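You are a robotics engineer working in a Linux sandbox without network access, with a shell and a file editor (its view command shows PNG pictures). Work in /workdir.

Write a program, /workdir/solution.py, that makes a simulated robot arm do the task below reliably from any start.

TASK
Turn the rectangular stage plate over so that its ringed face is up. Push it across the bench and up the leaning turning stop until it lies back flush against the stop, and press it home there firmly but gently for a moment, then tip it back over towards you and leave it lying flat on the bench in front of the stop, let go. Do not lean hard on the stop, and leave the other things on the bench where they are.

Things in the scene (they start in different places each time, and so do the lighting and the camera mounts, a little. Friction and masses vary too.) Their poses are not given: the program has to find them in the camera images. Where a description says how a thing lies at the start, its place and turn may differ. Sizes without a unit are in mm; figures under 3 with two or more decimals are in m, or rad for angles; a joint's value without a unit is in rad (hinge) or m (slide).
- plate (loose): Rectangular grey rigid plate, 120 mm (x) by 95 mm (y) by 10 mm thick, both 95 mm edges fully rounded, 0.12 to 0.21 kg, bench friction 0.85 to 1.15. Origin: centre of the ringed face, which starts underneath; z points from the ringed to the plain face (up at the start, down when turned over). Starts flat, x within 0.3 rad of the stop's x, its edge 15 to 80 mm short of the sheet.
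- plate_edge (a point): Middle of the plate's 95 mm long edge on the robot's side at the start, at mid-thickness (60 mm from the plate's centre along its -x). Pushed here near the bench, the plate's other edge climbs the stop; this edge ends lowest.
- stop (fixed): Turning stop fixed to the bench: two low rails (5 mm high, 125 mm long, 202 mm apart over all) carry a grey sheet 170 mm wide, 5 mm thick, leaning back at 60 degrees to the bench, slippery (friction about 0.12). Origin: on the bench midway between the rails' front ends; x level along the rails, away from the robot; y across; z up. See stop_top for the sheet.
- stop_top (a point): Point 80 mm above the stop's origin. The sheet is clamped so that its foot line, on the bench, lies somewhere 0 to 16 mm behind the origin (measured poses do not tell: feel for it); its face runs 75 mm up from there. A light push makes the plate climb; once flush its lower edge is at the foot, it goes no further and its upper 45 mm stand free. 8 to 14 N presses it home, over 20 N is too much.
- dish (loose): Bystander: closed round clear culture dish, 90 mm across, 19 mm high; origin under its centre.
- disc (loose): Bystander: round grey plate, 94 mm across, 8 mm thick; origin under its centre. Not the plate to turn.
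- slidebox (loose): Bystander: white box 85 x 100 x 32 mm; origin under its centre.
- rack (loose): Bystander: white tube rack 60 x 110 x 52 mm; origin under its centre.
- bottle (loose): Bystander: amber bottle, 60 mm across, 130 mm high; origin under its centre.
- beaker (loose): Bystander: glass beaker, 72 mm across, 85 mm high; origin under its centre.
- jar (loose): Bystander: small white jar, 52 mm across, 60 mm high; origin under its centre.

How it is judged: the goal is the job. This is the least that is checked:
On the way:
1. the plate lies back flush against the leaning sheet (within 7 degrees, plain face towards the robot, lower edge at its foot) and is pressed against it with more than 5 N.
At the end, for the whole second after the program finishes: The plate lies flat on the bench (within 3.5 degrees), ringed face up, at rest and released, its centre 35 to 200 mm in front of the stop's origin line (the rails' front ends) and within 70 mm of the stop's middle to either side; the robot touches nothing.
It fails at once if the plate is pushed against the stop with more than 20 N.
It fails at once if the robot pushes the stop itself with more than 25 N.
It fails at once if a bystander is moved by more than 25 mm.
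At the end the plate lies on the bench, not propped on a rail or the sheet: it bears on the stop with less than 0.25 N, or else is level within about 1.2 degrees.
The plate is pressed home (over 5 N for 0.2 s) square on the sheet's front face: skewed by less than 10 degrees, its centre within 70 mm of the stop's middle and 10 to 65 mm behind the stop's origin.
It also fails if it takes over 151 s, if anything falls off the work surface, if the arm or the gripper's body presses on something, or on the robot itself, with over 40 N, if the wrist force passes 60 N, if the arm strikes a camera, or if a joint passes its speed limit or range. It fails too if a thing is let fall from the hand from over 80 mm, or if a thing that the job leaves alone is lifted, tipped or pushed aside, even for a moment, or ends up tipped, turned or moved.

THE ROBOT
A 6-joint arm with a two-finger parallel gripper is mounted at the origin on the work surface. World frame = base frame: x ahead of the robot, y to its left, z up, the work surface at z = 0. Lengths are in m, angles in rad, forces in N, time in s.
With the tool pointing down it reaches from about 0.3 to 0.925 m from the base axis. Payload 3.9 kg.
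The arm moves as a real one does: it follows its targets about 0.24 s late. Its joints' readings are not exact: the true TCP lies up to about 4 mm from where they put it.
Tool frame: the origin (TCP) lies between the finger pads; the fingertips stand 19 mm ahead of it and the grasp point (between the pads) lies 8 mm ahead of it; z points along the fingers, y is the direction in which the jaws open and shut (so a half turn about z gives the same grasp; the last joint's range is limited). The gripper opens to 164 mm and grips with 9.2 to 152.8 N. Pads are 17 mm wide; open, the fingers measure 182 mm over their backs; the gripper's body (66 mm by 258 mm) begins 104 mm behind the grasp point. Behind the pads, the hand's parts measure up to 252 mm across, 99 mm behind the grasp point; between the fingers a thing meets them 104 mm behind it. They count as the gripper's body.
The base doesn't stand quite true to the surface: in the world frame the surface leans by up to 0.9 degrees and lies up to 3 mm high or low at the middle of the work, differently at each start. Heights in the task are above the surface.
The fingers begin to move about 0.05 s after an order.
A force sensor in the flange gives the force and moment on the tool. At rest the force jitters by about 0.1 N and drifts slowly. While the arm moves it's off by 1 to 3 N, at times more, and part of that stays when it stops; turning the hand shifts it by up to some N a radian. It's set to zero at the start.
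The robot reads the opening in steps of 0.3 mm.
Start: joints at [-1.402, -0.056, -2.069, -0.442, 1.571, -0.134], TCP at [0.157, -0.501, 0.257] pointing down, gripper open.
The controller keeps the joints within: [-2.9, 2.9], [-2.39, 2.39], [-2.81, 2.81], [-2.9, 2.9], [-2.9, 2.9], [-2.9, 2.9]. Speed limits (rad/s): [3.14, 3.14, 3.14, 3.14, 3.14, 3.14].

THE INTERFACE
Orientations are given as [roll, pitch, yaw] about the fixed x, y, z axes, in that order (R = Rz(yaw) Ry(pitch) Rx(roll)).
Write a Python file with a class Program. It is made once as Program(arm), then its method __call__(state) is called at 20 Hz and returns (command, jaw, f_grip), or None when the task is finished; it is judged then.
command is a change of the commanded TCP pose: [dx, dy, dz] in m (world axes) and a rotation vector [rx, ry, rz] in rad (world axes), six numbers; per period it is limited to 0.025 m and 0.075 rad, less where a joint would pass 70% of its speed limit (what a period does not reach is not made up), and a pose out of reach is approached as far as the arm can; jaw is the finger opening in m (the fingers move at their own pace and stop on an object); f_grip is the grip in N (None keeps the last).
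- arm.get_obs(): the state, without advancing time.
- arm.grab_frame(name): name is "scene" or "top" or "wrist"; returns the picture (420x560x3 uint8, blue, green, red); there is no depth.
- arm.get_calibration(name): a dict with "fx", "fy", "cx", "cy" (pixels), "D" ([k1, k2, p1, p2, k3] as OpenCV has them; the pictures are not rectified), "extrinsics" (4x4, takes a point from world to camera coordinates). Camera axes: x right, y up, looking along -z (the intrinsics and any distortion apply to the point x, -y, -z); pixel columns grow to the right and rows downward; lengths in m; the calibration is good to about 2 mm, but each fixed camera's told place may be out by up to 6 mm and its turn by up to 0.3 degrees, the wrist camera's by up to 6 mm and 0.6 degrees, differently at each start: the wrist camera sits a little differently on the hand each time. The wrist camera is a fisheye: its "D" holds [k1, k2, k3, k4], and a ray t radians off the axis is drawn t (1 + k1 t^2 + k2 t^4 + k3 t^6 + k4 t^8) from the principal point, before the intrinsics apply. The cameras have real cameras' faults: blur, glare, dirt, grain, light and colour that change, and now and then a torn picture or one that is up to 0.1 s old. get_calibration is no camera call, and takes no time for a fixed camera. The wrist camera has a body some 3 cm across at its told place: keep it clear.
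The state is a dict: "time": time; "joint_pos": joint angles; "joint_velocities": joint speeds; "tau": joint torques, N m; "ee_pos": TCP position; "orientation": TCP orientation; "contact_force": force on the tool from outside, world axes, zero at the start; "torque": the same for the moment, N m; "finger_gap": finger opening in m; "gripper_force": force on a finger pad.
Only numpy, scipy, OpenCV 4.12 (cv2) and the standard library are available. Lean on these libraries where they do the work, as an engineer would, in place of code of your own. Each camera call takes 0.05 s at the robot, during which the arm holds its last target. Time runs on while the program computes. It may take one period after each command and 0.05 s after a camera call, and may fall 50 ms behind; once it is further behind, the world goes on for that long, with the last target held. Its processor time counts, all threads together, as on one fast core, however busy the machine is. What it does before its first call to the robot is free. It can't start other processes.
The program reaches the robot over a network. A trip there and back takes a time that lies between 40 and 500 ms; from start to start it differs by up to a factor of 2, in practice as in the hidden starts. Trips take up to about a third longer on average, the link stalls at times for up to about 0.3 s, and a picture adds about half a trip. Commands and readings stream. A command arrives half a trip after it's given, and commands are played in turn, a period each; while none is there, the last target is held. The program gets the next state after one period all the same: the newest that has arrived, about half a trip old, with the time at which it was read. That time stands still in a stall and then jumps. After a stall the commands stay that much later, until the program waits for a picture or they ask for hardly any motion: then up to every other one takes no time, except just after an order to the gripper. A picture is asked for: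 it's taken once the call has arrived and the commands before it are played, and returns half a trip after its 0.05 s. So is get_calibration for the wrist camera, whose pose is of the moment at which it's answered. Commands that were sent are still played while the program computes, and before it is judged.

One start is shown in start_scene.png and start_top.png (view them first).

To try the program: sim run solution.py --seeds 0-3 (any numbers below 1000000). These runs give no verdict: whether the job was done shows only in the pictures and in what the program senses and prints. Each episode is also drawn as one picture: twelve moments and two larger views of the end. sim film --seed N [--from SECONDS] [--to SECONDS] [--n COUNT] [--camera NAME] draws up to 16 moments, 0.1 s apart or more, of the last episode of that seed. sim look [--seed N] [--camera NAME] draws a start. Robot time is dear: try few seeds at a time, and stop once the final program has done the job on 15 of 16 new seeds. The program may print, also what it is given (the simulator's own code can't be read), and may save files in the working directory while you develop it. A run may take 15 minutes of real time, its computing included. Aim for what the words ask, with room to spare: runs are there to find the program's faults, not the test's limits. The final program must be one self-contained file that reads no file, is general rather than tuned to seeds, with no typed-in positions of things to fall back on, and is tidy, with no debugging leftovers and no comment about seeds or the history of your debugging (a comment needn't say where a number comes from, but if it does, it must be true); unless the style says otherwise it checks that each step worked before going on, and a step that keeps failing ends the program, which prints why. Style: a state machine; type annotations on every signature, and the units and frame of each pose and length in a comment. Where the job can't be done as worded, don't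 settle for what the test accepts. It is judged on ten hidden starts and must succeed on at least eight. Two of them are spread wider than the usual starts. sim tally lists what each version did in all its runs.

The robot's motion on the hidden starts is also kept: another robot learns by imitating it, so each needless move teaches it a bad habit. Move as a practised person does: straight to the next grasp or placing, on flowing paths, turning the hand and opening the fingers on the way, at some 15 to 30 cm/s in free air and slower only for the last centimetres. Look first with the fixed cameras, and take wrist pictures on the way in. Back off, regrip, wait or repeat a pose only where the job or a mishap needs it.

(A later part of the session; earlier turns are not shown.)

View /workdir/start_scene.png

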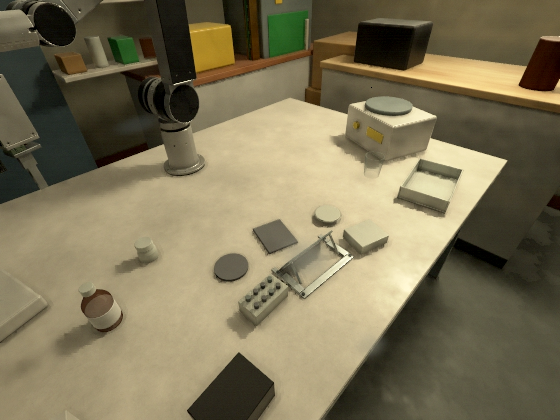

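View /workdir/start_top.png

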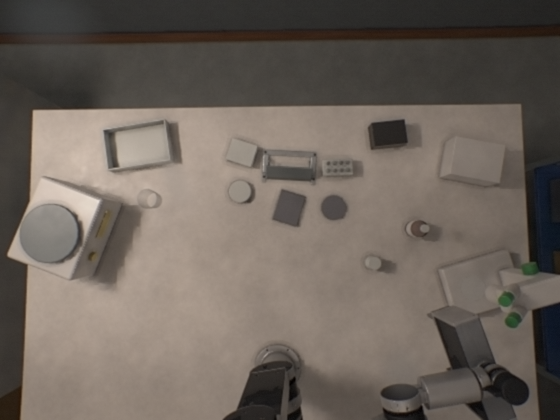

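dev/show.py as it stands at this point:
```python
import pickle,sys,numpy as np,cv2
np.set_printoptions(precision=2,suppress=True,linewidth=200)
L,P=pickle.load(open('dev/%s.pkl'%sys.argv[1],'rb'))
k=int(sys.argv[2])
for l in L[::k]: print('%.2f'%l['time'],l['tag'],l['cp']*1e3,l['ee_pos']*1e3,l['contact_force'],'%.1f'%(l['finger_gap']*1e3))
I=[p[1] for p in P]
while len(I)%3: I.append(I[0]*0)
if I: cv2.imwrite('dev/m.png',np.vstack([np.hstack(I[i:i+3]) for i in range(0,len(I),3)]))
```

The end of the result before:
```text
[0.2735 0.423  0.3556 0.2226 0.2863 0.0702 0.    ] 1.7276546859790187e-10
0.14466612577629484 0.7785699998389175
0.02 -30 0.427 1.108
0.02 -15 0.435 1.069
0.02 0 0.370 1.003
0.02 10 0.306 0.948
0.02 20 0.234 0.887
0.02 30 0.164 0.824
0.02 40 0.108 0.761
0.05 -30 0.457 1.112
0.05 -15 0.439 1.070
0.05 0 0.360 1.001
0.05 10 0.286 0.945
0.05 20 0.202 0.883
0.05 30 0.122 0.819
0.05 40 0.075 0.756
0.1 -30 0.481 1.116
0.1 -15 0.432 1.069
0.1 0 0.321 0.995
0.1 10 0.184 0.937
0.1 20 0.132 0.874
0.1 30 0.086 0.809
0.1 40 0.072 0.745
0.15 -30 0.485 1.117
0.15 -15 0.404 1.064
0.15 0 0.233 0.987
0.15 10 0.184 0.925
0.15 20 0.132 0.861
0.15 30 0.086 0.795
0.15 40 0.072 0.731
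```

```bash
cd /workdir; cat dev/base.txt - > dev/e2.py <<'E'
class Program(Base):
    name='e2'
    def run(s):
        yaw=-.295; ex=np.array([np.cos(yaw),np.sin(yaw),0]); ez=np.array([0,0,1.]); foot=np.array([.565,-.04,0])+.01*ex
        r=down(yaw,np.radians(8)); tip=np.array([.0085,0,.019])
        at=lambda u,z,r=r,t=tip: foot+u*ex+z*ez-r.apply(t)
        F=lambda: s.st['contact_force'].copy()
        s.jaw=.055; s.tag='go'
        yield from s.move(at(-.178,.05),r,3)
        yield from s.wait(.4); s.pic('wrist')
        yield from s.move(at(-.178,.008),r,.8)
        yield from s.wait(1); f0=F(); s.tag='touch'
        while F()[2]-f0[2]<1.5: yield s.p-[0,0,.00004],s.r
        zb=s.st['ee_pos'][2]+r.apply(tip)[2]-.0006; print('bench',zb)
        s.tag='lift'
        yield from s.move(at(-.178,zb+.003),r,.15)
        yield from s.wait(.8); s.tag='push'
        yield from s.move(at(-.019,zb+.003),r,3.5)
        yield from s.wait(.8); s.pic('wrist','scene'); s.tag='feel'
        f0=F()
        for i in range(400):
            if (f0-F())@ex>4: break
            yield s.p+ex*.00005,s.r
        s.tag='hold'; yield from s.wait(1.5)
        u=(s.p+r.apply(tip)-foot)@ex; print('u',u,(f0-F())@ex)
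        for k in range(3):
            if (f0-F())@ex<9:
                yield s.p+ex*.0002,s.r; yield from s.wait(1)
        s.pic('wrist','scene')
        uc=(s.st['ee_pos']+r.apply(tip)-foot)@ex+.005; print('uc',uc)
        s.tag='back'
        yield from s.move(s.p-.008*ex+.004*ez,r,.5)
        s.jaw=.13
        rg=down(yaw,np.radians(30)); g=np.array([0,0,.012]); Lg=.108
        pose=lambda th,d,up,r: at(uc+d+Lg*np.cos(th),zb+.005+up+Lg*np.sin(th),r,g)
        yield from s.move(s.p+.02*ez,r,.6)
        yield from s.move(pose(np.radians(60),0,0,rg),rg,1.5)
        yield from s.wait(.5); s.tag='grip'; s.jaw=.08; s.f=20
        yield from s.wait(1.2); s.pic('wrist','scene')
        s.tag='tip'; n=70
        for i in range(1,n+1):
            a=i/n; a=a*a*(3-2*a); th=60+119*a
            pit=np.interp(th,[60,105,115,180],[30,-15,-15,0]); rr=down(yaw,np.radians(pit))
            if th>100: s.f=9.2
            d=-np.interp(th,[60,105,135,180],[0,.006,.022,.03]); up=np.interp(th,[60,75,105,125,180],[0,.002,.002,0,.001])
            yield pose(np.radians(th),d,up,rr),rr
        yield from s.wait(.8); s.pic('wrist','scene')
        s.tag='open'; s.jaw=.125; yield from s.wait(.5)
        yield from s.move(s.p+.1*ez-.02*ex,None,1); yield from s.wait(.5); s.pic('wrist','scene','top')
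E
sim run dev/e2.py --seeds 0; python3 dev/show.py e2 3 | grep -v ' go '
```

View /workdir/dev/m.png

```text
seed 0: ran (53.82 s)
  peaks (forces smoothed over 0.04 s; joint_speed as a share of its limit): {'wrist_N': 15.56, 'joint_speed': 0.6}
  printed:
    bench 0.003670768009268674
    u -0.005100000000012293 9.986635382505824
    uc -0.000689628314571534
seed 0 drawn, picture: /workdir/pics/film_3_0.png
1 run
0.00  [ 156.47 -500.73  256.9 ] [ 156.47 -500.73  256.9 ] [0. 0. 0.] 164.1
6.11 touch [398.73  10.52  27.96] [398.86  10.11  28.72] [-9.8  -2.81  1.63] 55.0
6.25 touch [398.73  10.52  27.84] [398.83  10.12  28.65] [-9.78 -2.71  1.48] 55.0
6.40 touch [398.73  10.52  27.72] [398.82  10.12  28.62] [-9.79 -2.83  1.44] 55.0
6.55 touch [398.73  10.52  27.6 ] [398.81  10.12  28.61] [-9.67 -2.79  1.51] 55.0
6.70 touch [398.73  10.52  27.48] [398.81  10.12  28.55] [-9.75 -2.62  1.56] 55.0
6.86 touch [398.73  10.52  27.36] [398.81  10.12  28.46] [-10.06  -2.64   1.44] 55.0
7.00 touch [398.73  10.52  27.24] [398.8   10.12  28.34] [-9.92 -2.35  1.52] 55.0
7.16 touch [398.73  10.52  27.12] [398.8   10.12  28.22] [-9.92 -2.47  1.7 ] 55.0
7.30 touch [398.73  10.52  27.  ] [398.81  10.12  28.11] [-9.78 -2.59  1.45] 55.0
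7.45 touch [398.73  10.52  26.88] [398.81  10.12  27.99] [-9.68 -2.8   1.56] 55.0
7.60 touch [398.73  10.52  26.76] [398.8   10.12  27.87] [-9.7  -2.71  1.51] 55.0
7.75 touch [398.73  10.52  26.64] [398.81  10.12  27.75] [-9.69 -2.54  1.3 ] 55.0
7.90 touch [398.73  10.52  26.52] [398.8   10.12  27.63] [-9.62 -2.45  1.4 ] 55.0
8.05 touch [398.73  10.52  26.4 ] [398.81  10.13  27.51] [-9.46 -2.38  1.38] 55.0
8.20 touch [398.73  10.52  26.28] [398.8   10.13  27.39] [-9.47 -2.64  1.52] 55.0
8.35 touch [398.73  10.52  26.16] [398.8   10.12  27.27] [-9.74 -2.81  1.94] 55.0
8.50 touch [398.73  10.52  26.04] [398.81  10.15  27.15] [-9.49 -2.59  1.7 ] 55.0
8.66 touch [398.73  10.52  25.92] [398.81  10.15  27.02] [-9.8  -2.79  1.51] 55.0
8.80 touch [398.73  10.52  25.8 ] [398.81  10.15  26.91] [-9.63 -2.79  1.73] 55.0
8.96 touch [398.73  10.52  25.68] [398.81  10.15  26.78] [-9.61 -2.79  1.76] 55.0
9.10 touch [398.73  10.52  25.56] [398.81  10.15  26.67] [-9.94 -2.7   1.72] 55.0
9.25 touch [398.73  10.52  25.44] [398.81  10.15  26.55] [-9.99 -2.85  1.92] 55.0
9.40 touch [398.73  10.52  25.32] [398.82  10.15  26.43] [-9.7  -2.92  1.74] 55.0
9.55 touch [398.73  10.52  25.2 ] [398.81  10.15  26.31] [-9.86 -2.88  1.76] 55.0
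9.69 touch [398.73  10.52  25.08] [398.81  10.16  26.19] [-9.76 -2.86  1.73] 55.0
9.85 touch [398.73  10.52  24.96] [398.81  10.15  26.07] [-9.69 -3.06  2.01] 55.0
10.00 touch [398.73  10.52  24.84] [398.81  10.15  25.95] [-9.86 -3.27  1.89] 55.0
10.15 touch [398.73  10.52  24.72] [398.81  10.15  25.83] [-9.84 -3.06  1.88] 55.0
10.30 touch [398.73  10.52  24.6 ] [398.8   10.15  25.71] [-9.86 -3.27  2.05] 55.0
10.44 touch [398.73  10.52  24.48] [398.81  10.15  25.6 ] [-9.92 -2.94  2.08] 55.0
10.60 touch [398.73  10.52  24.36] [398.81  10.15  25.47] [-9.63 -2.97  2.19] 55.0
10.75 touch [398.73  10.52  24.24] [398.81  10.15  25.35] [-10.1   -2.93   1.97] 55.0
10.91 touch [398.73  10.52  24.12] [398.81  10.15  25.22] [-9.64 -2.94  2.04] 55.0
11.06 touch [398.73  10.52  24.  ] [398.81  10.15  25.11] [-9.76 -3.18  1.88] 55.0
11.21 touch [398.73  10.52  23.88] [398.81  10.15  24.99] [-9.95 -2.93  1.71] 55.0
11.35 touch [398.73  10.52  23.76] [398.81  10.15  24.87] [-10.1   -2.96   1.64] 55.0
11.51 touch [398.73  10.52  23.64] [398.81  10.15  24.75] [-10.03  -2.95   1.54] 55.0
11.66 touch [398.73  10.52  23.52] [398.81  10.15  24.63] [-10.09  -2.96   1.87] 55.0
11.79 touch [398.73  10.52  23.4 ] [398.81  10.15  24.52] [-9.78 -2.91  1.35] 55.0
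11.96 touch [398.73  10.52  23.28] [398.83  10.15  24.4 ] [-9.82 -2.88  2.04] 55.0
12.11 touch [398.73  10.52  23.16] [398.84  10.15  24.29] [-10.2   -2.93   3.03] 55.0
12.24 lift [398.73  10.52  25.75] [398.87  10.14  24.21] [-10.83  -2.73   4.27] 55.0
12.40 lift [398.73  10.52  26.67] [398.9   10.14  24.11] [-11.94  -2.56   6.76] 55.0
12.55 lift [398.73  10.52  26.67] [398.92  10.14  24.03] [-12.82  -2.52   9.15] 55.0
12.70 lift [398.73  10.52  26.67] [398.92  10.14  24.04] [-12.12  -2.41   7.5 ] 55.0
12.85 lift [398.73  10.52  26.67] [397.69  10.34  24.88] [-10.11  -2.8    1.39] 55.0
12.99 lift [398.73  10.52  26.67] [398.04  10.28  26.17] [-9.66 -3.28  1.53] 55.0
13.15 push [398.83  10.49  26.67] [398.48  10.2   26.88] [-9.54 -3.    1.21] 55.0
13.30 push [400.17  10.09  26.67] [398.66  10.17  27.12] [-9.91 -3.26  0.8 ] 55.0
13.44 push [402.99   9.23  26.67] [398.74  10.14  27.21] [-10.27  -2.85   1.06] 55.0
13.60 push [407.16   7.96  26.67] [398.77  10.12  27.25] [-10.36  -3.02   1.2 ] 55.0
13.75 push [412.53   6.33  26.67] [399.15  10.06  27.4 ] [-10.23  -2.89   1.03] 55.0
13.90 push [418.94   4.38  26.67] [400.65   9.81  27.73] [-10.71  -2.57   1.49] 55.0
14.04 push [426.27   2.15  26.67] [402.89   9.32  27.57] [-10.61  -2.23   1.19] 55.0
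14.20 push [434.37  -0.31  26.67] [406.8    8.01  27.39] [-10.53  -2.63   1.2 ] 55.0
14.35 push [443.09  -2.95  26.67] [411.81   6.32  27.31] [-10.27  -2.66   1.18] 55.0
14.50 push [452.28  -5.75  26.67] [417.93   4.37  27.28] [-10.47  -2.24   1.63] 55.0
14.65 push [461.82  -8.65  26.67] [424.65   2.38  27.11] [-13.18  -1.94   3.16] 55.0
14.80 push [471.54 -11.6   26.67] [432.77  -0.2   27.21] [-11.56  -2.57   1.38] 55.0
14.95 push [481.31 -14.57  26.67] [441.33  -2.81  27.22] [-11.77  -2.39   0.76] 55.0
15.10 push [490.99 -17.51  26.67] [450.38  -5.56  27.24] [-11.52  -1.85   1.11] 55.0
15.24 push [500.42 -20.38  26.67] [459.03  -8.17  27.12] [-14.96  -0.91   2.12] 55.0
15.40 push [509.48 -23.13  26.67] [468.95 -11.18  26.96] [-13.06  -2.03   0.12] 55.0
15.55 push [518.   -25.72  26.67] [479.1  -14.26  27.21] [-11.6   -3.02  -0.17] 55.0
15.70 push [525.86 -28.11  26.67] [488.86 -17.22  27.29] [-12.01  -1.97   0.53] 55.0
15.86 push [532.9  -30.25  26.67] [498.84 -20.25  27.32] [-11.95  -1.95   0.14] 55.0
15.99 push [538.99 -32.1   26.67] [506.91 -22.71  27.31] [-12.29  -2.26   0.53] 55.0
16.15 push [543.97 -33.61  26.67] [516.08 -25.51  27.37] [-11.13  -2.53   0.16] 55.0
16.31 push [547.7  -34.74  26.67] [524.38 -28.03  27.32] [-11.66  -2.98   0.65] 55.0
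16.44 push [550.05 -35.46  26.67] [530.7  -29.95  27.28] [-11.6   -2.66   0.39] 55.0
16.60 push [550.87 -35.7   26.67] [537.29 -31.95  27.26] [-11.58  -2.37   0.62] 55.0
16.75 push [550.87 -35.7   26.67] [542.46 -33.52  27.25] [-11.68  -2.11   0.44] 55.0
16.89 push [550.87 -35.7   26.67] [546.25 -34.68  27.26] [-10.86  -2.78   0.64] 55.0
17.05 push [550.87 -35.7   26.67] [549.05 -35.52  27.26] [-11.29  -2.51   0.86] 55.0
17.20 push [550.87 -35.7   26.67] [550.28 -35.91  27.26] [-11.47  -2.49   0.54] 55.0
17.34 push [550.87 -35.7   26.67] [550.7  -36.03  27.26] [-11.52  -2.5    0.36] 55.0
19.13 feel [550.96 -35.73  26.67] [550.93 -36.09  27.27] [-11.65  -2.68   0.21] 55.0
19.28 feel [551.1  -35.78  26.67] [550.92 -36.09  27.26] [-12.    -2.69   0.23] 55.0
19.43 feel [551.25 -35.82  26.67] [550.92 -36.1   27.27] [-11.83  -2.56   0.31] 55.0
19.58 feel [551.39 -35.86  26.67] [550.93 -36.1   27.27] [-11.92  -2.62   0.03] 55.0
19.74 feel [551.53 -35.91  26.67] [551.09 -36.13  27.29] [-11.98  -2.71   0.47] 55.0
19.88 feel [551.68 -35.95  26.67] [551.19 -36.15  27.29] [-11.95  -2.48   0.62] 55.0
20.03 feel [551.82 -36.    26.67] [551.31 -36.21  27.28] [-11.64  -2.39   0.54] 55.0
20.19 feel [551.97 -36.04  26.67] [551.45 -36.27  27.28] [-11.64  -2.28   0.71] 55.0
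20.33 feel [552.11 -36.08  26.67] [551.56 -36.31  27.26] [-11.75  -2.31   0.58] 55.0
20.48 feel [552.25 -36.13  26.67] [551.72 -36.35  27.27] [-11.52  -2.5    0.32] 55.0
20.64 feel [552.4  -36.17  26.67] [551.86 -36.4   27.27] [-11.34  -2.71   0.35] 55.0
20.78 feel [552.54 -36.21  26.67] [552.   -36.43  27.27] [-11.54  -2.47   0.31] 55.0
20.93 feel [552.68 -36.26  26.67] [552.14 -36.46  27.28] [-11.57  -2.51   0.14] 55.0
21.08 feel [552.83 -36.3   26.67] [552.29 -36.51  27.27] [-11.55  -2.41   0.38] 55.0
21.23 feel [552.97 -36.34  26.67] [552.43 -36.58  27.27] [-11.29  -2.38   0.44] 55.0
21.39 feel [553.11 -36.39  26.67] [552.58 -36.64  27.26] [-11.66  -2.25   0.7 ] 55.0
21.54 feel [553.26 -36.43  26.67] [552.72 -36.67  27.27] [-11.62  -2.16   0.5 ] 55.0
21.69 feel [553.4  -36.48  26.67] [552.87 -36.72  27.27] [-11.65  -2.06   0.52] 55.0
21.83 feel [553.54 -36.52  26.67] [553.   -36.75  27.27] [-11.47  -1.92   0.42] 55.0
21.98 feel [553.69 -36.56  26.67] [553.15 -36.79  27.27] [-11.64  -2.01   0.55] 55.0
22.12 feel [553.83 -36.61  26.67] [553.29 -36.82  27.27] [-11.61  -2.13   0.49] 55.0
22.28 feel [553.97 -36.65  26.67] [553.44 -36.87  27.27] [-11.51  -2.04   0.33] 55.0
22.44 feel [554.12 -36.69  26.67] [553.59 -36.92  27.27] [-11.46  -1.91   0.39] 55.0
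22.58 feel [554.26 -36.74  26.67] [553.72 -36.95  27.27] [-11.49  -1.99   0.35] 55.0
22.73 feel [554.41 -36.78  26.67] [553.87 -37.    27.27] [-11.65  -1.84   0.38] 55.0
22.88 feel [554.55 -36.82  26.67] [554.01 -37.04  27.27] [-11.44  -1.91   0.29] 55.0
23.04 feel [554.69 -36.87  26.67] [554.16 -37.08  27.27] [-11.36  -2.1    0.51] 55.0
23.18 feel [554.84 -36.91  26.67] [554.3  -37.13  27.28] [-11.77  -2.21   0.38] 55.0
23.32 feel [554.98 -36.96  26.67] [554.44 -37.17  27.27] [-11.78  -2.09   0.38] 55.0
23.48 feel [555.12 -37.    26.67] [554.59 -37.21  27.28] [-11.47  -2.07   0.39] 55.0
23.62 feel [555.27 -37.04  26.67] [554.72 -37.25  27.27] [-11.51  -2.38   0.27] 55.0
23.78 feel [555.41 -37.09  26.67] [554.87 -37.29  27.27] [-11.47  -2.31   0.57] 55.0
23.93 feel [555.55 -37.13  26.67] [555.01 -37.34  27.27] [-11.54  -2.25   0.25] 55.0
24.08 feel [555.7  -37.17  26.67] [555.16 -37.38  27.27] [-11.49  -2.47   0.2 ] 55.0
24.24 feel [555.84 -37.22  26.67] [555.31 -37.42  27.27] [-11.33  -2.52   0.24] 55.0
24.39 feel [555.98 -37.26  26.67] [555.45 -37.46  27.27] [-11.46  -2.44   0.36] 55.0
24.53 feel [556.13 -37.3   26.67] [555.59 -37.51  27.27] [-11.58  -2.51   0.41] 55.0
24.69 feel [556.27 -37.35  26.67] [555.74 -37.55  27.27] [-11.73  -2.23   0.45] 55.0
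24.83 feel [556.41 -37.39  26.67] [555.88 -37.59  27.27] [-11.87  -2.1    0.47] 55.0
24.99 feel [556.56 -37.43  26.67] [556.03 -37.65  27.27] [-11.9   -2.4    0.37] 55.0
25.14 feel [556.7  -37.48  26.67] [556.18 -37.69  27.27] [-11.74  -2.43   0.39] 55.0
25.27 feel [556.85 -37.52  26.67] [556.31 -37.72  27.28] [-11.79  -2.26   0.47] 55.0
25.43 feel [556.99 -37.57  26.67] [556.45 -37.77  27.27] [-11.67  -2.17   0.45] 55.0
25.58 feel [557.13 -37.61  26.67] [556.6  -37.81  27.28] [-11.5   -2.23   0.22] 55.0
25.73 feel [557.28 -37.65  26.67] [556.74 -37.85  27.27] [-11.75  -2.35   0.79] 55.0
25.88 feel [557.42 -37.7   26.67] [556.88 -37.9   27.27] [-11.75  -2.24   0.59] 55.0
26.03 feel [557.56 -37.74  26.67] [557.03 -37.93  27.27] [-11.67  -2.29   0.93] 55.0
26.18 feel [557.71 -37.78  26.67] [557.16 -38.    27.28] [-11.64  -2.24   0.56] 55.0
26.33 feel [557.85 -37.83  26.67] [557.31 -38.05  27.27] [-11.67  -2.42   0.57] 55.0
26.49 feel [557.99 -37.87  26.67] [557.46 -38.09  27.27] [-11.78  -2.38   0.68] 55.0
26.63 feel [558.14 -37.91  26.67] [557.6  -38.14  27.27] [-11.85  -2.43   0.29] 55.0
26.78 feel [558.28 -37.96  26.67] [557.74 -38.17  27.27] [-11.71  -2.82   0.54] 55.0
26.92 feel [558.42 -38.    26.67] [557.86 -38.21  27.26] [-11.85  -2.66   0.39] 55.0
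26.92 feel [558.57 -38.05  26.67] [557.86 -38.21  27.26] [-11.85  -2.66   0.39] 55.0
27.23 feel [558.71 -38.09  26.67] [558.17 -38.3   27.27] [-11.82  -2.36   0.2 ] 55.0
27.38 feel [558.85 -38.13  26.67] [558.26 -38.33  27.28] [-11.76  -2.39   0.32] 55.0
27.52 feel [559.   -38.18  26.67] [558.36 -38.36  27.27] [-11.58  -2.37   0.34] 55.0
27.68 feel [559.14 -38.22  26.67] [558.55 -38.41  27.27] [-11.71  -2.33   0.13] 55.0
27.83 feel [559.29 -38.26  26.67] [558.74 -38.47  27.28] [-12.02  -2.23   0.22] 55.0
27.98 feel [559.43 -38.31  26.67] [558.89 -38.51  27.27] [-12.1   -2.47   0.34] 55.0
28.12 feel [559.57 -38.35  26.67] [559.02 -38.55  27.26] [-11.68  -2.13   0.27] 55.0
28.29 feel [559.72 -38.39  26.67] [559.19 -38.61  27.27] [-11.88  -2.15   0.5 ] 55.0
28.43 feel [559.86 -38.44  26.67] [559.31 -38.64  27.27] [-11.79  -2.3    0.49] 55.0
28.58 feel [560.   -38.48  26.67] [559.47 -38.69  27.27] [-11.54  -2.24   0.23] 55.0
28.73 feel [560.15 -38.53  26.67] [559.61 -38.74  27.28] [-11.51  -2.01   0.25] 55.0
28.88 feel [560.29 -38.57  26.67] [559.75 -38.79  27.27] [-11.61  -2.25   0.46] 55.0
29.03 feel [560.43 -38.61  26.67] [559.89 -38.84  27.27] [-11.65  -2.25   0.47] 55.0
29.18 feel [560.58 -38.66  26.67] [560.04 -38.88  27.27] [-11.94  -2.23   0.36] 55.0
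29.33 feel [560.72 -38.7   26.67] [560.18 -38.92  27.27] [-11.7   -2.39   0.55] 55.0
29.48 feel [560.86 -38.74  26.67] [560.32 -38.96  27.28] [-11.48  -2.27   0.29] 55.0
29.64 feel [561.01 -38.79  26.67] [560.47 -39.01  27.26] [-11.58  -2.21   0.1 ] 55.0
29.78 feel [561.15 -38.83  26.67] [560.62 -39.05  27.27] [-11.74  -2.1    0.24] 55.0
29.93 feel [561.29 -38.87  26.67] [560.75 -39.09  27.27] [-11.64  -2.07   0.33] 55.0
30.08 feel [561.44 -38.92  26.67] [560.89 -39.14  27.27] [-11.53  -2.27   0.25] 55.0
30.15 feel [561.58 -38.96  26.67] [560.96 -39.15  27.27] [-11.71  -2.32   0.48] 55.0
30.38 feel [561.72 -39.    26.67] [561.19 -39.22  27.27] [-11.46  -2.12   0.  ] 55.0
30.53 feel [561.87 -39.05  26.67] [561.32 -39.26  27.27] [-11.41  -2.25   0.65] 55.0
30.69 feel [562.01 -39.09  26.67] [561.43 -39.28  27.27] [-11.44  -2.38   0.47] 55.0
30.84 feel [562.16 -39.14  26.67] [561.6  -39.35  27.27] [-11.37  -2.11   0.62] 55.0
30.98 feel [562.3  -39.18  26.67] [561.75 -39.38  27.27] [-11.74  -2.45   0.74] 55.0
31.13 feel [562.44 -39.22  26.67] [561.91 -39.44  27.27] [-11.64  -2.36   0.68] 55.0
31.28 feel [562.59 -39.27  26.67] [562.06 -39.48  27.27] [-11.34  -2.19   0.58] 55.0
31.43 feel [562.73 -39.31  26.67] [562.2  -39.52  27.28] [-11.38  -2.41   0.46] 55.0
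31.58 feel [562.87 -39.35  26.67] [562.34 -39.56  27.27] [-11.54  -2.24   0.48] 55.0
31.73 feel [563.02 -39.4   26.67] [562.49 -39.6   27.27] [-11.27  -2.18   0.77] 55.0
31.88 feel [563.16 -39.44  26.67] [562.62 -39.65  27.27] [-11.35  -2.33   0.67] 55.0
32.03 feel [563.3  -39.48  26.67] [562.78 -39.7   27.28] [-11.33  -2.26   0.69] 55.0
32.17 feel [563.45 -39.53  26.67] [562.91 -39.74  27.27] [-11.53  -2.38   0.67] 55.0
32.33 feel [563.59 -39.57  26.67] [563.05 -39.77  27.26] [-11.57  -2.22   0.69] 55.0
32.48 feel [563.73 -39.62  26.67] [563.19 -39.82  27.26] [-11.74  -2.06   0.6 ] 55.0
32.63 feel [563.88 -39.66  26.67] [563.25 -39.83  27.22] [-12.56  -2.16   1.38] 55.0
32.79 feel [564.02 -39.7   26.67] [563.3  -39.84  27.18] [-14.39  -1.71   2.91] 55.0
32.94 feel [564.16 -39.75  26.67] [563.37 -39.86  27.14] [-16.05  -1.07   4.17] 55.0
33.08 hold [564.16 -39.75  26.67] [563.4  -39.85  27.1 ] [-17.12  -0.96   5.72] 55.0
33.23 hold [564.16 -39.75  26.67] [563.44 -39.86  27.08] [-18.49  -0.64   7.39] 55.0
33.38 hold [564.16 -39.75  26.67] [563.47 -39.87  27.05] [-19.87  -0.2    8.53] 55.0
33.53 hold [564.16 -39.75  26.67] [563.5  -39.88  27.03] [-20.88  -0.17   9.77] 55.0
33.69 hold [564.16 -39.75  26.67] [563.5  -39.88  27.02] [-21.38   0.16   9.83] 55.0
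33.83 hold [564.16 -39.75  26.67] [563.5  -39.88  27.02] [-21.26  -0.    10.23] 55.0
33.99 hold [564.16 -39.75  26.67] [563.51 -39.87  27.02] [-21.27  -0.13  10.11] 55.0
34.14 hold [564.16 -39.75  26.67] [563.5  -39.88  27.02] [-21.35  -0.24  10.25] 55.0
34.28 hold [564.16 -39.75  26.67] [563.5  -39.87  27.01] [-21.44   0.07  10.45] 55.0
34.43 hold [564.16 -39.75  26.67] [563.51 -39.87  27.02] [-21.42   0.12  10.27] 55.0
36.24 back [562.51 -39.24  27.53] [563.51 -39.87  27.02] [-21.45  -0.19  10.36] 55.0
36.40 back [559.2  -38.24  29.26] [563.51 -39.87  27.02] [-21.23  -0.06  10.2 ] 55.0
36.54 back [556.72 -37.49  30.56] [563.5  -39.88  27.02] [-21.64   0.08  10.04] 55.0
36.70 back [556.51 -37.42  32.15] [563.51 -39.88  27.03] [-21.17  -0.11   9.69] 55.0
36.84 back [556.51 -37.42  38.19] [563.1  -39.86  28.1 ] [-9.63 -2.99  1.63] 55.0
36.99 back [556.51 -37.42  45.48] [560.37 -39.31  29.66] [-9.55 -2.83  1.03] 55.0
37.14 back [556.51 -37.42  50.28] [558.12 -38.85  30.93] [-9.83 -3.02  1.27] 65.4
37.29 back [557.46 -37.71  51.46] [557.28 -38.55  33.57] [-9.52 -3.05  0.8 ] 87.0
37.44 back [562.05 -39.1   55.26] [555.78 -37.99  38.01] [-9.95 -2.94  0.32] 109.4
37.60 back [569.63 -41.41  61.53] [556.22 -37.93  44.77] [-10.03  -2.93   0.52] 128.3
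37.73 back [579.31 -44.35  69.54] [556.53 -37.94  48.7 ] [-10.24  -2.95   1.54] 130.0
37.89 back [590.18 -47.65  78.54] [557.88 -38.04  51.52] [-10.55  -2.88   1.29] 130.0
38.04 back [601.35 -51.05  87.79] [562.22 -38.81  55.72] [-10.93  -2.32   1.51] 130.0
38.20 back [611.92 -54.26  96.54] [569.85 -40.98  61.98] [-10.43  -2.8    2.38] 130.0
38.34 back [621.   -57.02 104.05] [578.57 -43.59  68.82] [-10.38  -2.95   2.52] 130.0
38.49 back [627.68 -59.05 109.58] [589.11 -46.75  77.24] [-10.13  -2.51   2.96] 130.0
38.65 back [631.07 -60.08 112.39] [600.63 -50.23  86.72] [-9.94 -2.55  2.75] 130.0
38.79 back [631.32 -60.15 112.59] [610.42 -53.22  95.01] [-9.03 -3.15  3.69] 130.0
38.94 back [631.32 -60.15 112.59] [619.37 -55.97 102.76] [-8.76 -2.46  3.78] 130.0
39.10 back [631.32 -60.15 112.59] [626.3  -58.12 108.96] [-9.34 -2.15  4.72] 130.0
39.24 grip [631.32 -60.15 112.59] [629.67 -59.2  112.08] [-9.53 -2.89  4.7 ] 130.0
39.39 grip [631.32 -60.15 112.59] [630.84 -59.89 113.01] [-9.31 -2.46  4.75] 130.0
39.54 grip [631.32 -60.15 112.59] [631.19 -60.28 113.19] [-9.46 -2.9   4.74] 130.0
39.68 grip [631.32 -60.15 112.59] [631.3  -60.45 113.21] [-9.36 -2.5   5.14] 127.6
39.85 grip [631.32 -60.15 112.59] [631.35 -60.53 113.21] [-9.35 -2.63  4.95] 105.3
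39.99 grip [631.32 -60.15 112.59] [631.43 -60.45 113.2 ] [-8.7  -2.81  4.64] 94.6
40.14 grip [631.32 -60.15 112.59] [631.43 -60.45 113.21] [-8.71 -2.81  4.86] 94.6
40.29 grip [631.32 -60.15 112.59] [631.45 -60.45 113.2 ] [-9.21 -2.52  4.53] 94.6
42.10 tip [631.18 -60.11 112.68] [631.43 -60.49 113.21] [-8.51 -1.43  4.61] 94.6
42.25 tip [629.22 -59.51 113.9 ] [631.42 -60.49 113.21] [-8.47 -1.41  4.51] 94.6
42.40 tip [625.01 -58.24 116.35] [631.43 -60.5  113.21] [-8.57 -1.32  4.7 ] 94.6
42.56 tip [618.68 -56.31 119.67] [631.42 -60.49 113.2 ] [-8.53 -1.21  4.56] 94.6
42.71 tip [610.31 -53.77 123.43] [631.16 -60.5  113.31] [-7.54 -1.59  5.36] 94.6
42.84 tip [600.04 -50.65 127.01] [629.23 -60.36 114.26] [-7.66 -2.    4.78] 94.6
43.00 tip [588.05 -47.   129.37] [625.04 -59.52 116.43] [-8.55 -2.54  3.15] 94.6
43.15 tip [574.61 -42.92 130.59] [619.31 -57.99 119.36] [-8.45 -2.97  1.74] 94.6
43.31 tip [560.09 -38.51 130.27] [611.32 -55.52 122.97] [-8.85 -4.18  1.61] 94.6
43.45 tip [544.91 -33.9  128.1 ] [602.64 -52.81 125.8 ] [-8.8  -3.02  0.26] 94.6
43.60 tip [528.75 -28.98 123.73] [591.86 -49.44 127.81] [-8.95 -3.09  0.8 ] 94.6
43.75 tip [512.35 -24.   117.36] [580.3  -45.86 129.17] [-9.78 -3.64  6.01] 94.6
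43.88 tip [496.96 -19.32 109.32] [570.25 -42.78 129.33] [-9.34 -5.55 11.81] 94.9
44.05 tip [482.74 -15.01 100.63] [554.15 -38.05 127.71] [-11.92  -5.57  12.44] 94.9
44.20 tip [471.59 -11.62  90.85] [535.11 -32.21 123.23] [-9.79 -3.   -3.53] 94.9
44.35 tip [463.05  -9.02  80.37] [522.44 -28.22 120.79] [-9.34 -3.36 -2.83] 94.9
44.50 tip [456.2   -6.94  69.65] [509.08 -24.25 115.09] [-8.18 -3.1  -2.98] 94.9
44.66 tip [451.    -5.36  59.18] [494.62 -19.4  107.7 ] [-7.89 -3.44 -2.49] 94.9
44.80 tip [447.28  -4.23  49.42] [482.36 -15.4   99.28] [-8.85 -3.17 -2.4 ] 94.9
44.95 tip [444.81  -3.48  40.77] [472.05 -12.13  90.08] [-8.31 -2.73 -2.79] 94.9
45.10 tip [443.3   -3.02  33.58] [463.44  -9.49  79.44] [-9.19 -3.41 -1.65] 94.9
45.24 tip [442.49  -2.77  28.15] [457.    -7.48  69.3 ] [-9.55 -3.76 -1.27] 94.9
45.41 tip [442.11  -2.66  24.73] [451.12  -5.48  57.8 ] [-8.84 -3.14 -1.33] 94.9
45.54 tip [442.01  -2.63  23.54] [447.07  -4.19  48.98] [-9.27 -3.65 -1.53] 94.9
45.70 tip [442.01  -2.63  23.54] [444.93  -3.62  40.48] [-9.29 -2.6  -0.19] 94.9
45.84 tip [442.01  -2.63  23.54] [443.78  -3.38  34.19] [-8.86 -2.64 -0.37] 94.9
46.00 tip [442.01  -2.63  23.54] [443.02  -3.26  28.94] [-8.95 -2.83 -0.6 ] 94.9
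46.15 tip [442.01  -2.63  23.54] [442.62  -3.2   25.97] [-8.88 -2.93 -0.15] 94.9
46.30 tip [442.01  -2.63  23.54] [442.49  -3.17  24.77] [-8.89 -3.01 -0.37] 94.9
48.08 open [442.01  -2.63  23.54] [442.36  -3.13  24.14] [-9.29 -3.64 -0.26] 94.9
48.24 open [442.01  -2.63  23.54] [442.37  -3.13  24.14] [-9.29 -3.55  0.08] 94.9
48.39 open [442.01  -2.63  23.54] [442.36  -3.13  24.14] [-9.32 -3.53 -0.13] 94.9
48.54 open [441.87  -2.59  24.26] [442.31  -2.98  24.08] [-9.8  -2.98  0.59] 106.3
48.70 open [440.02  -2.02  33.94] [442.31  -2.99  24.08] [-9.78 -2.91  0.47] 123.5
48.84 open [436.62  -0.99  51.71] [442.31  -2.98  24.08] [-9.67 -2.85  0.87] 124.9
49.00 open [432.44   0.28  73.54] [442.22  -2.96  24.01] [-9.42 -3.3   0.91] 124.9
49.15 open [428.26   1.55  95.36] [441.48  -2.84  26.28] [-9.98 -2.65 -0.51] 124.9
49.29 open [424.86   2.58 113.14] [439.94  -2.59  35.14] [-9.59 -2.79 -0.42] 124.9
49.44 open [423.01   3.15 122.81] [437.42  -2.05  50.32] [-9.46 -3.1  -0.7 ] 124.9
49.60 open [422.87   3.19 123.54] [433.88  -0.97  70.92] [-9.86 -1.77  0.26] 124.9
49.74 open [422.87   3.19 123.54] [430.39   0.13  90.17] [-9.83 -3.32  0.36] 124.9
49.89 open [422.87   3.19 123.54] [427.01   1.17 107.54] [-9.66 -2.46  0.29] 124.9
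```

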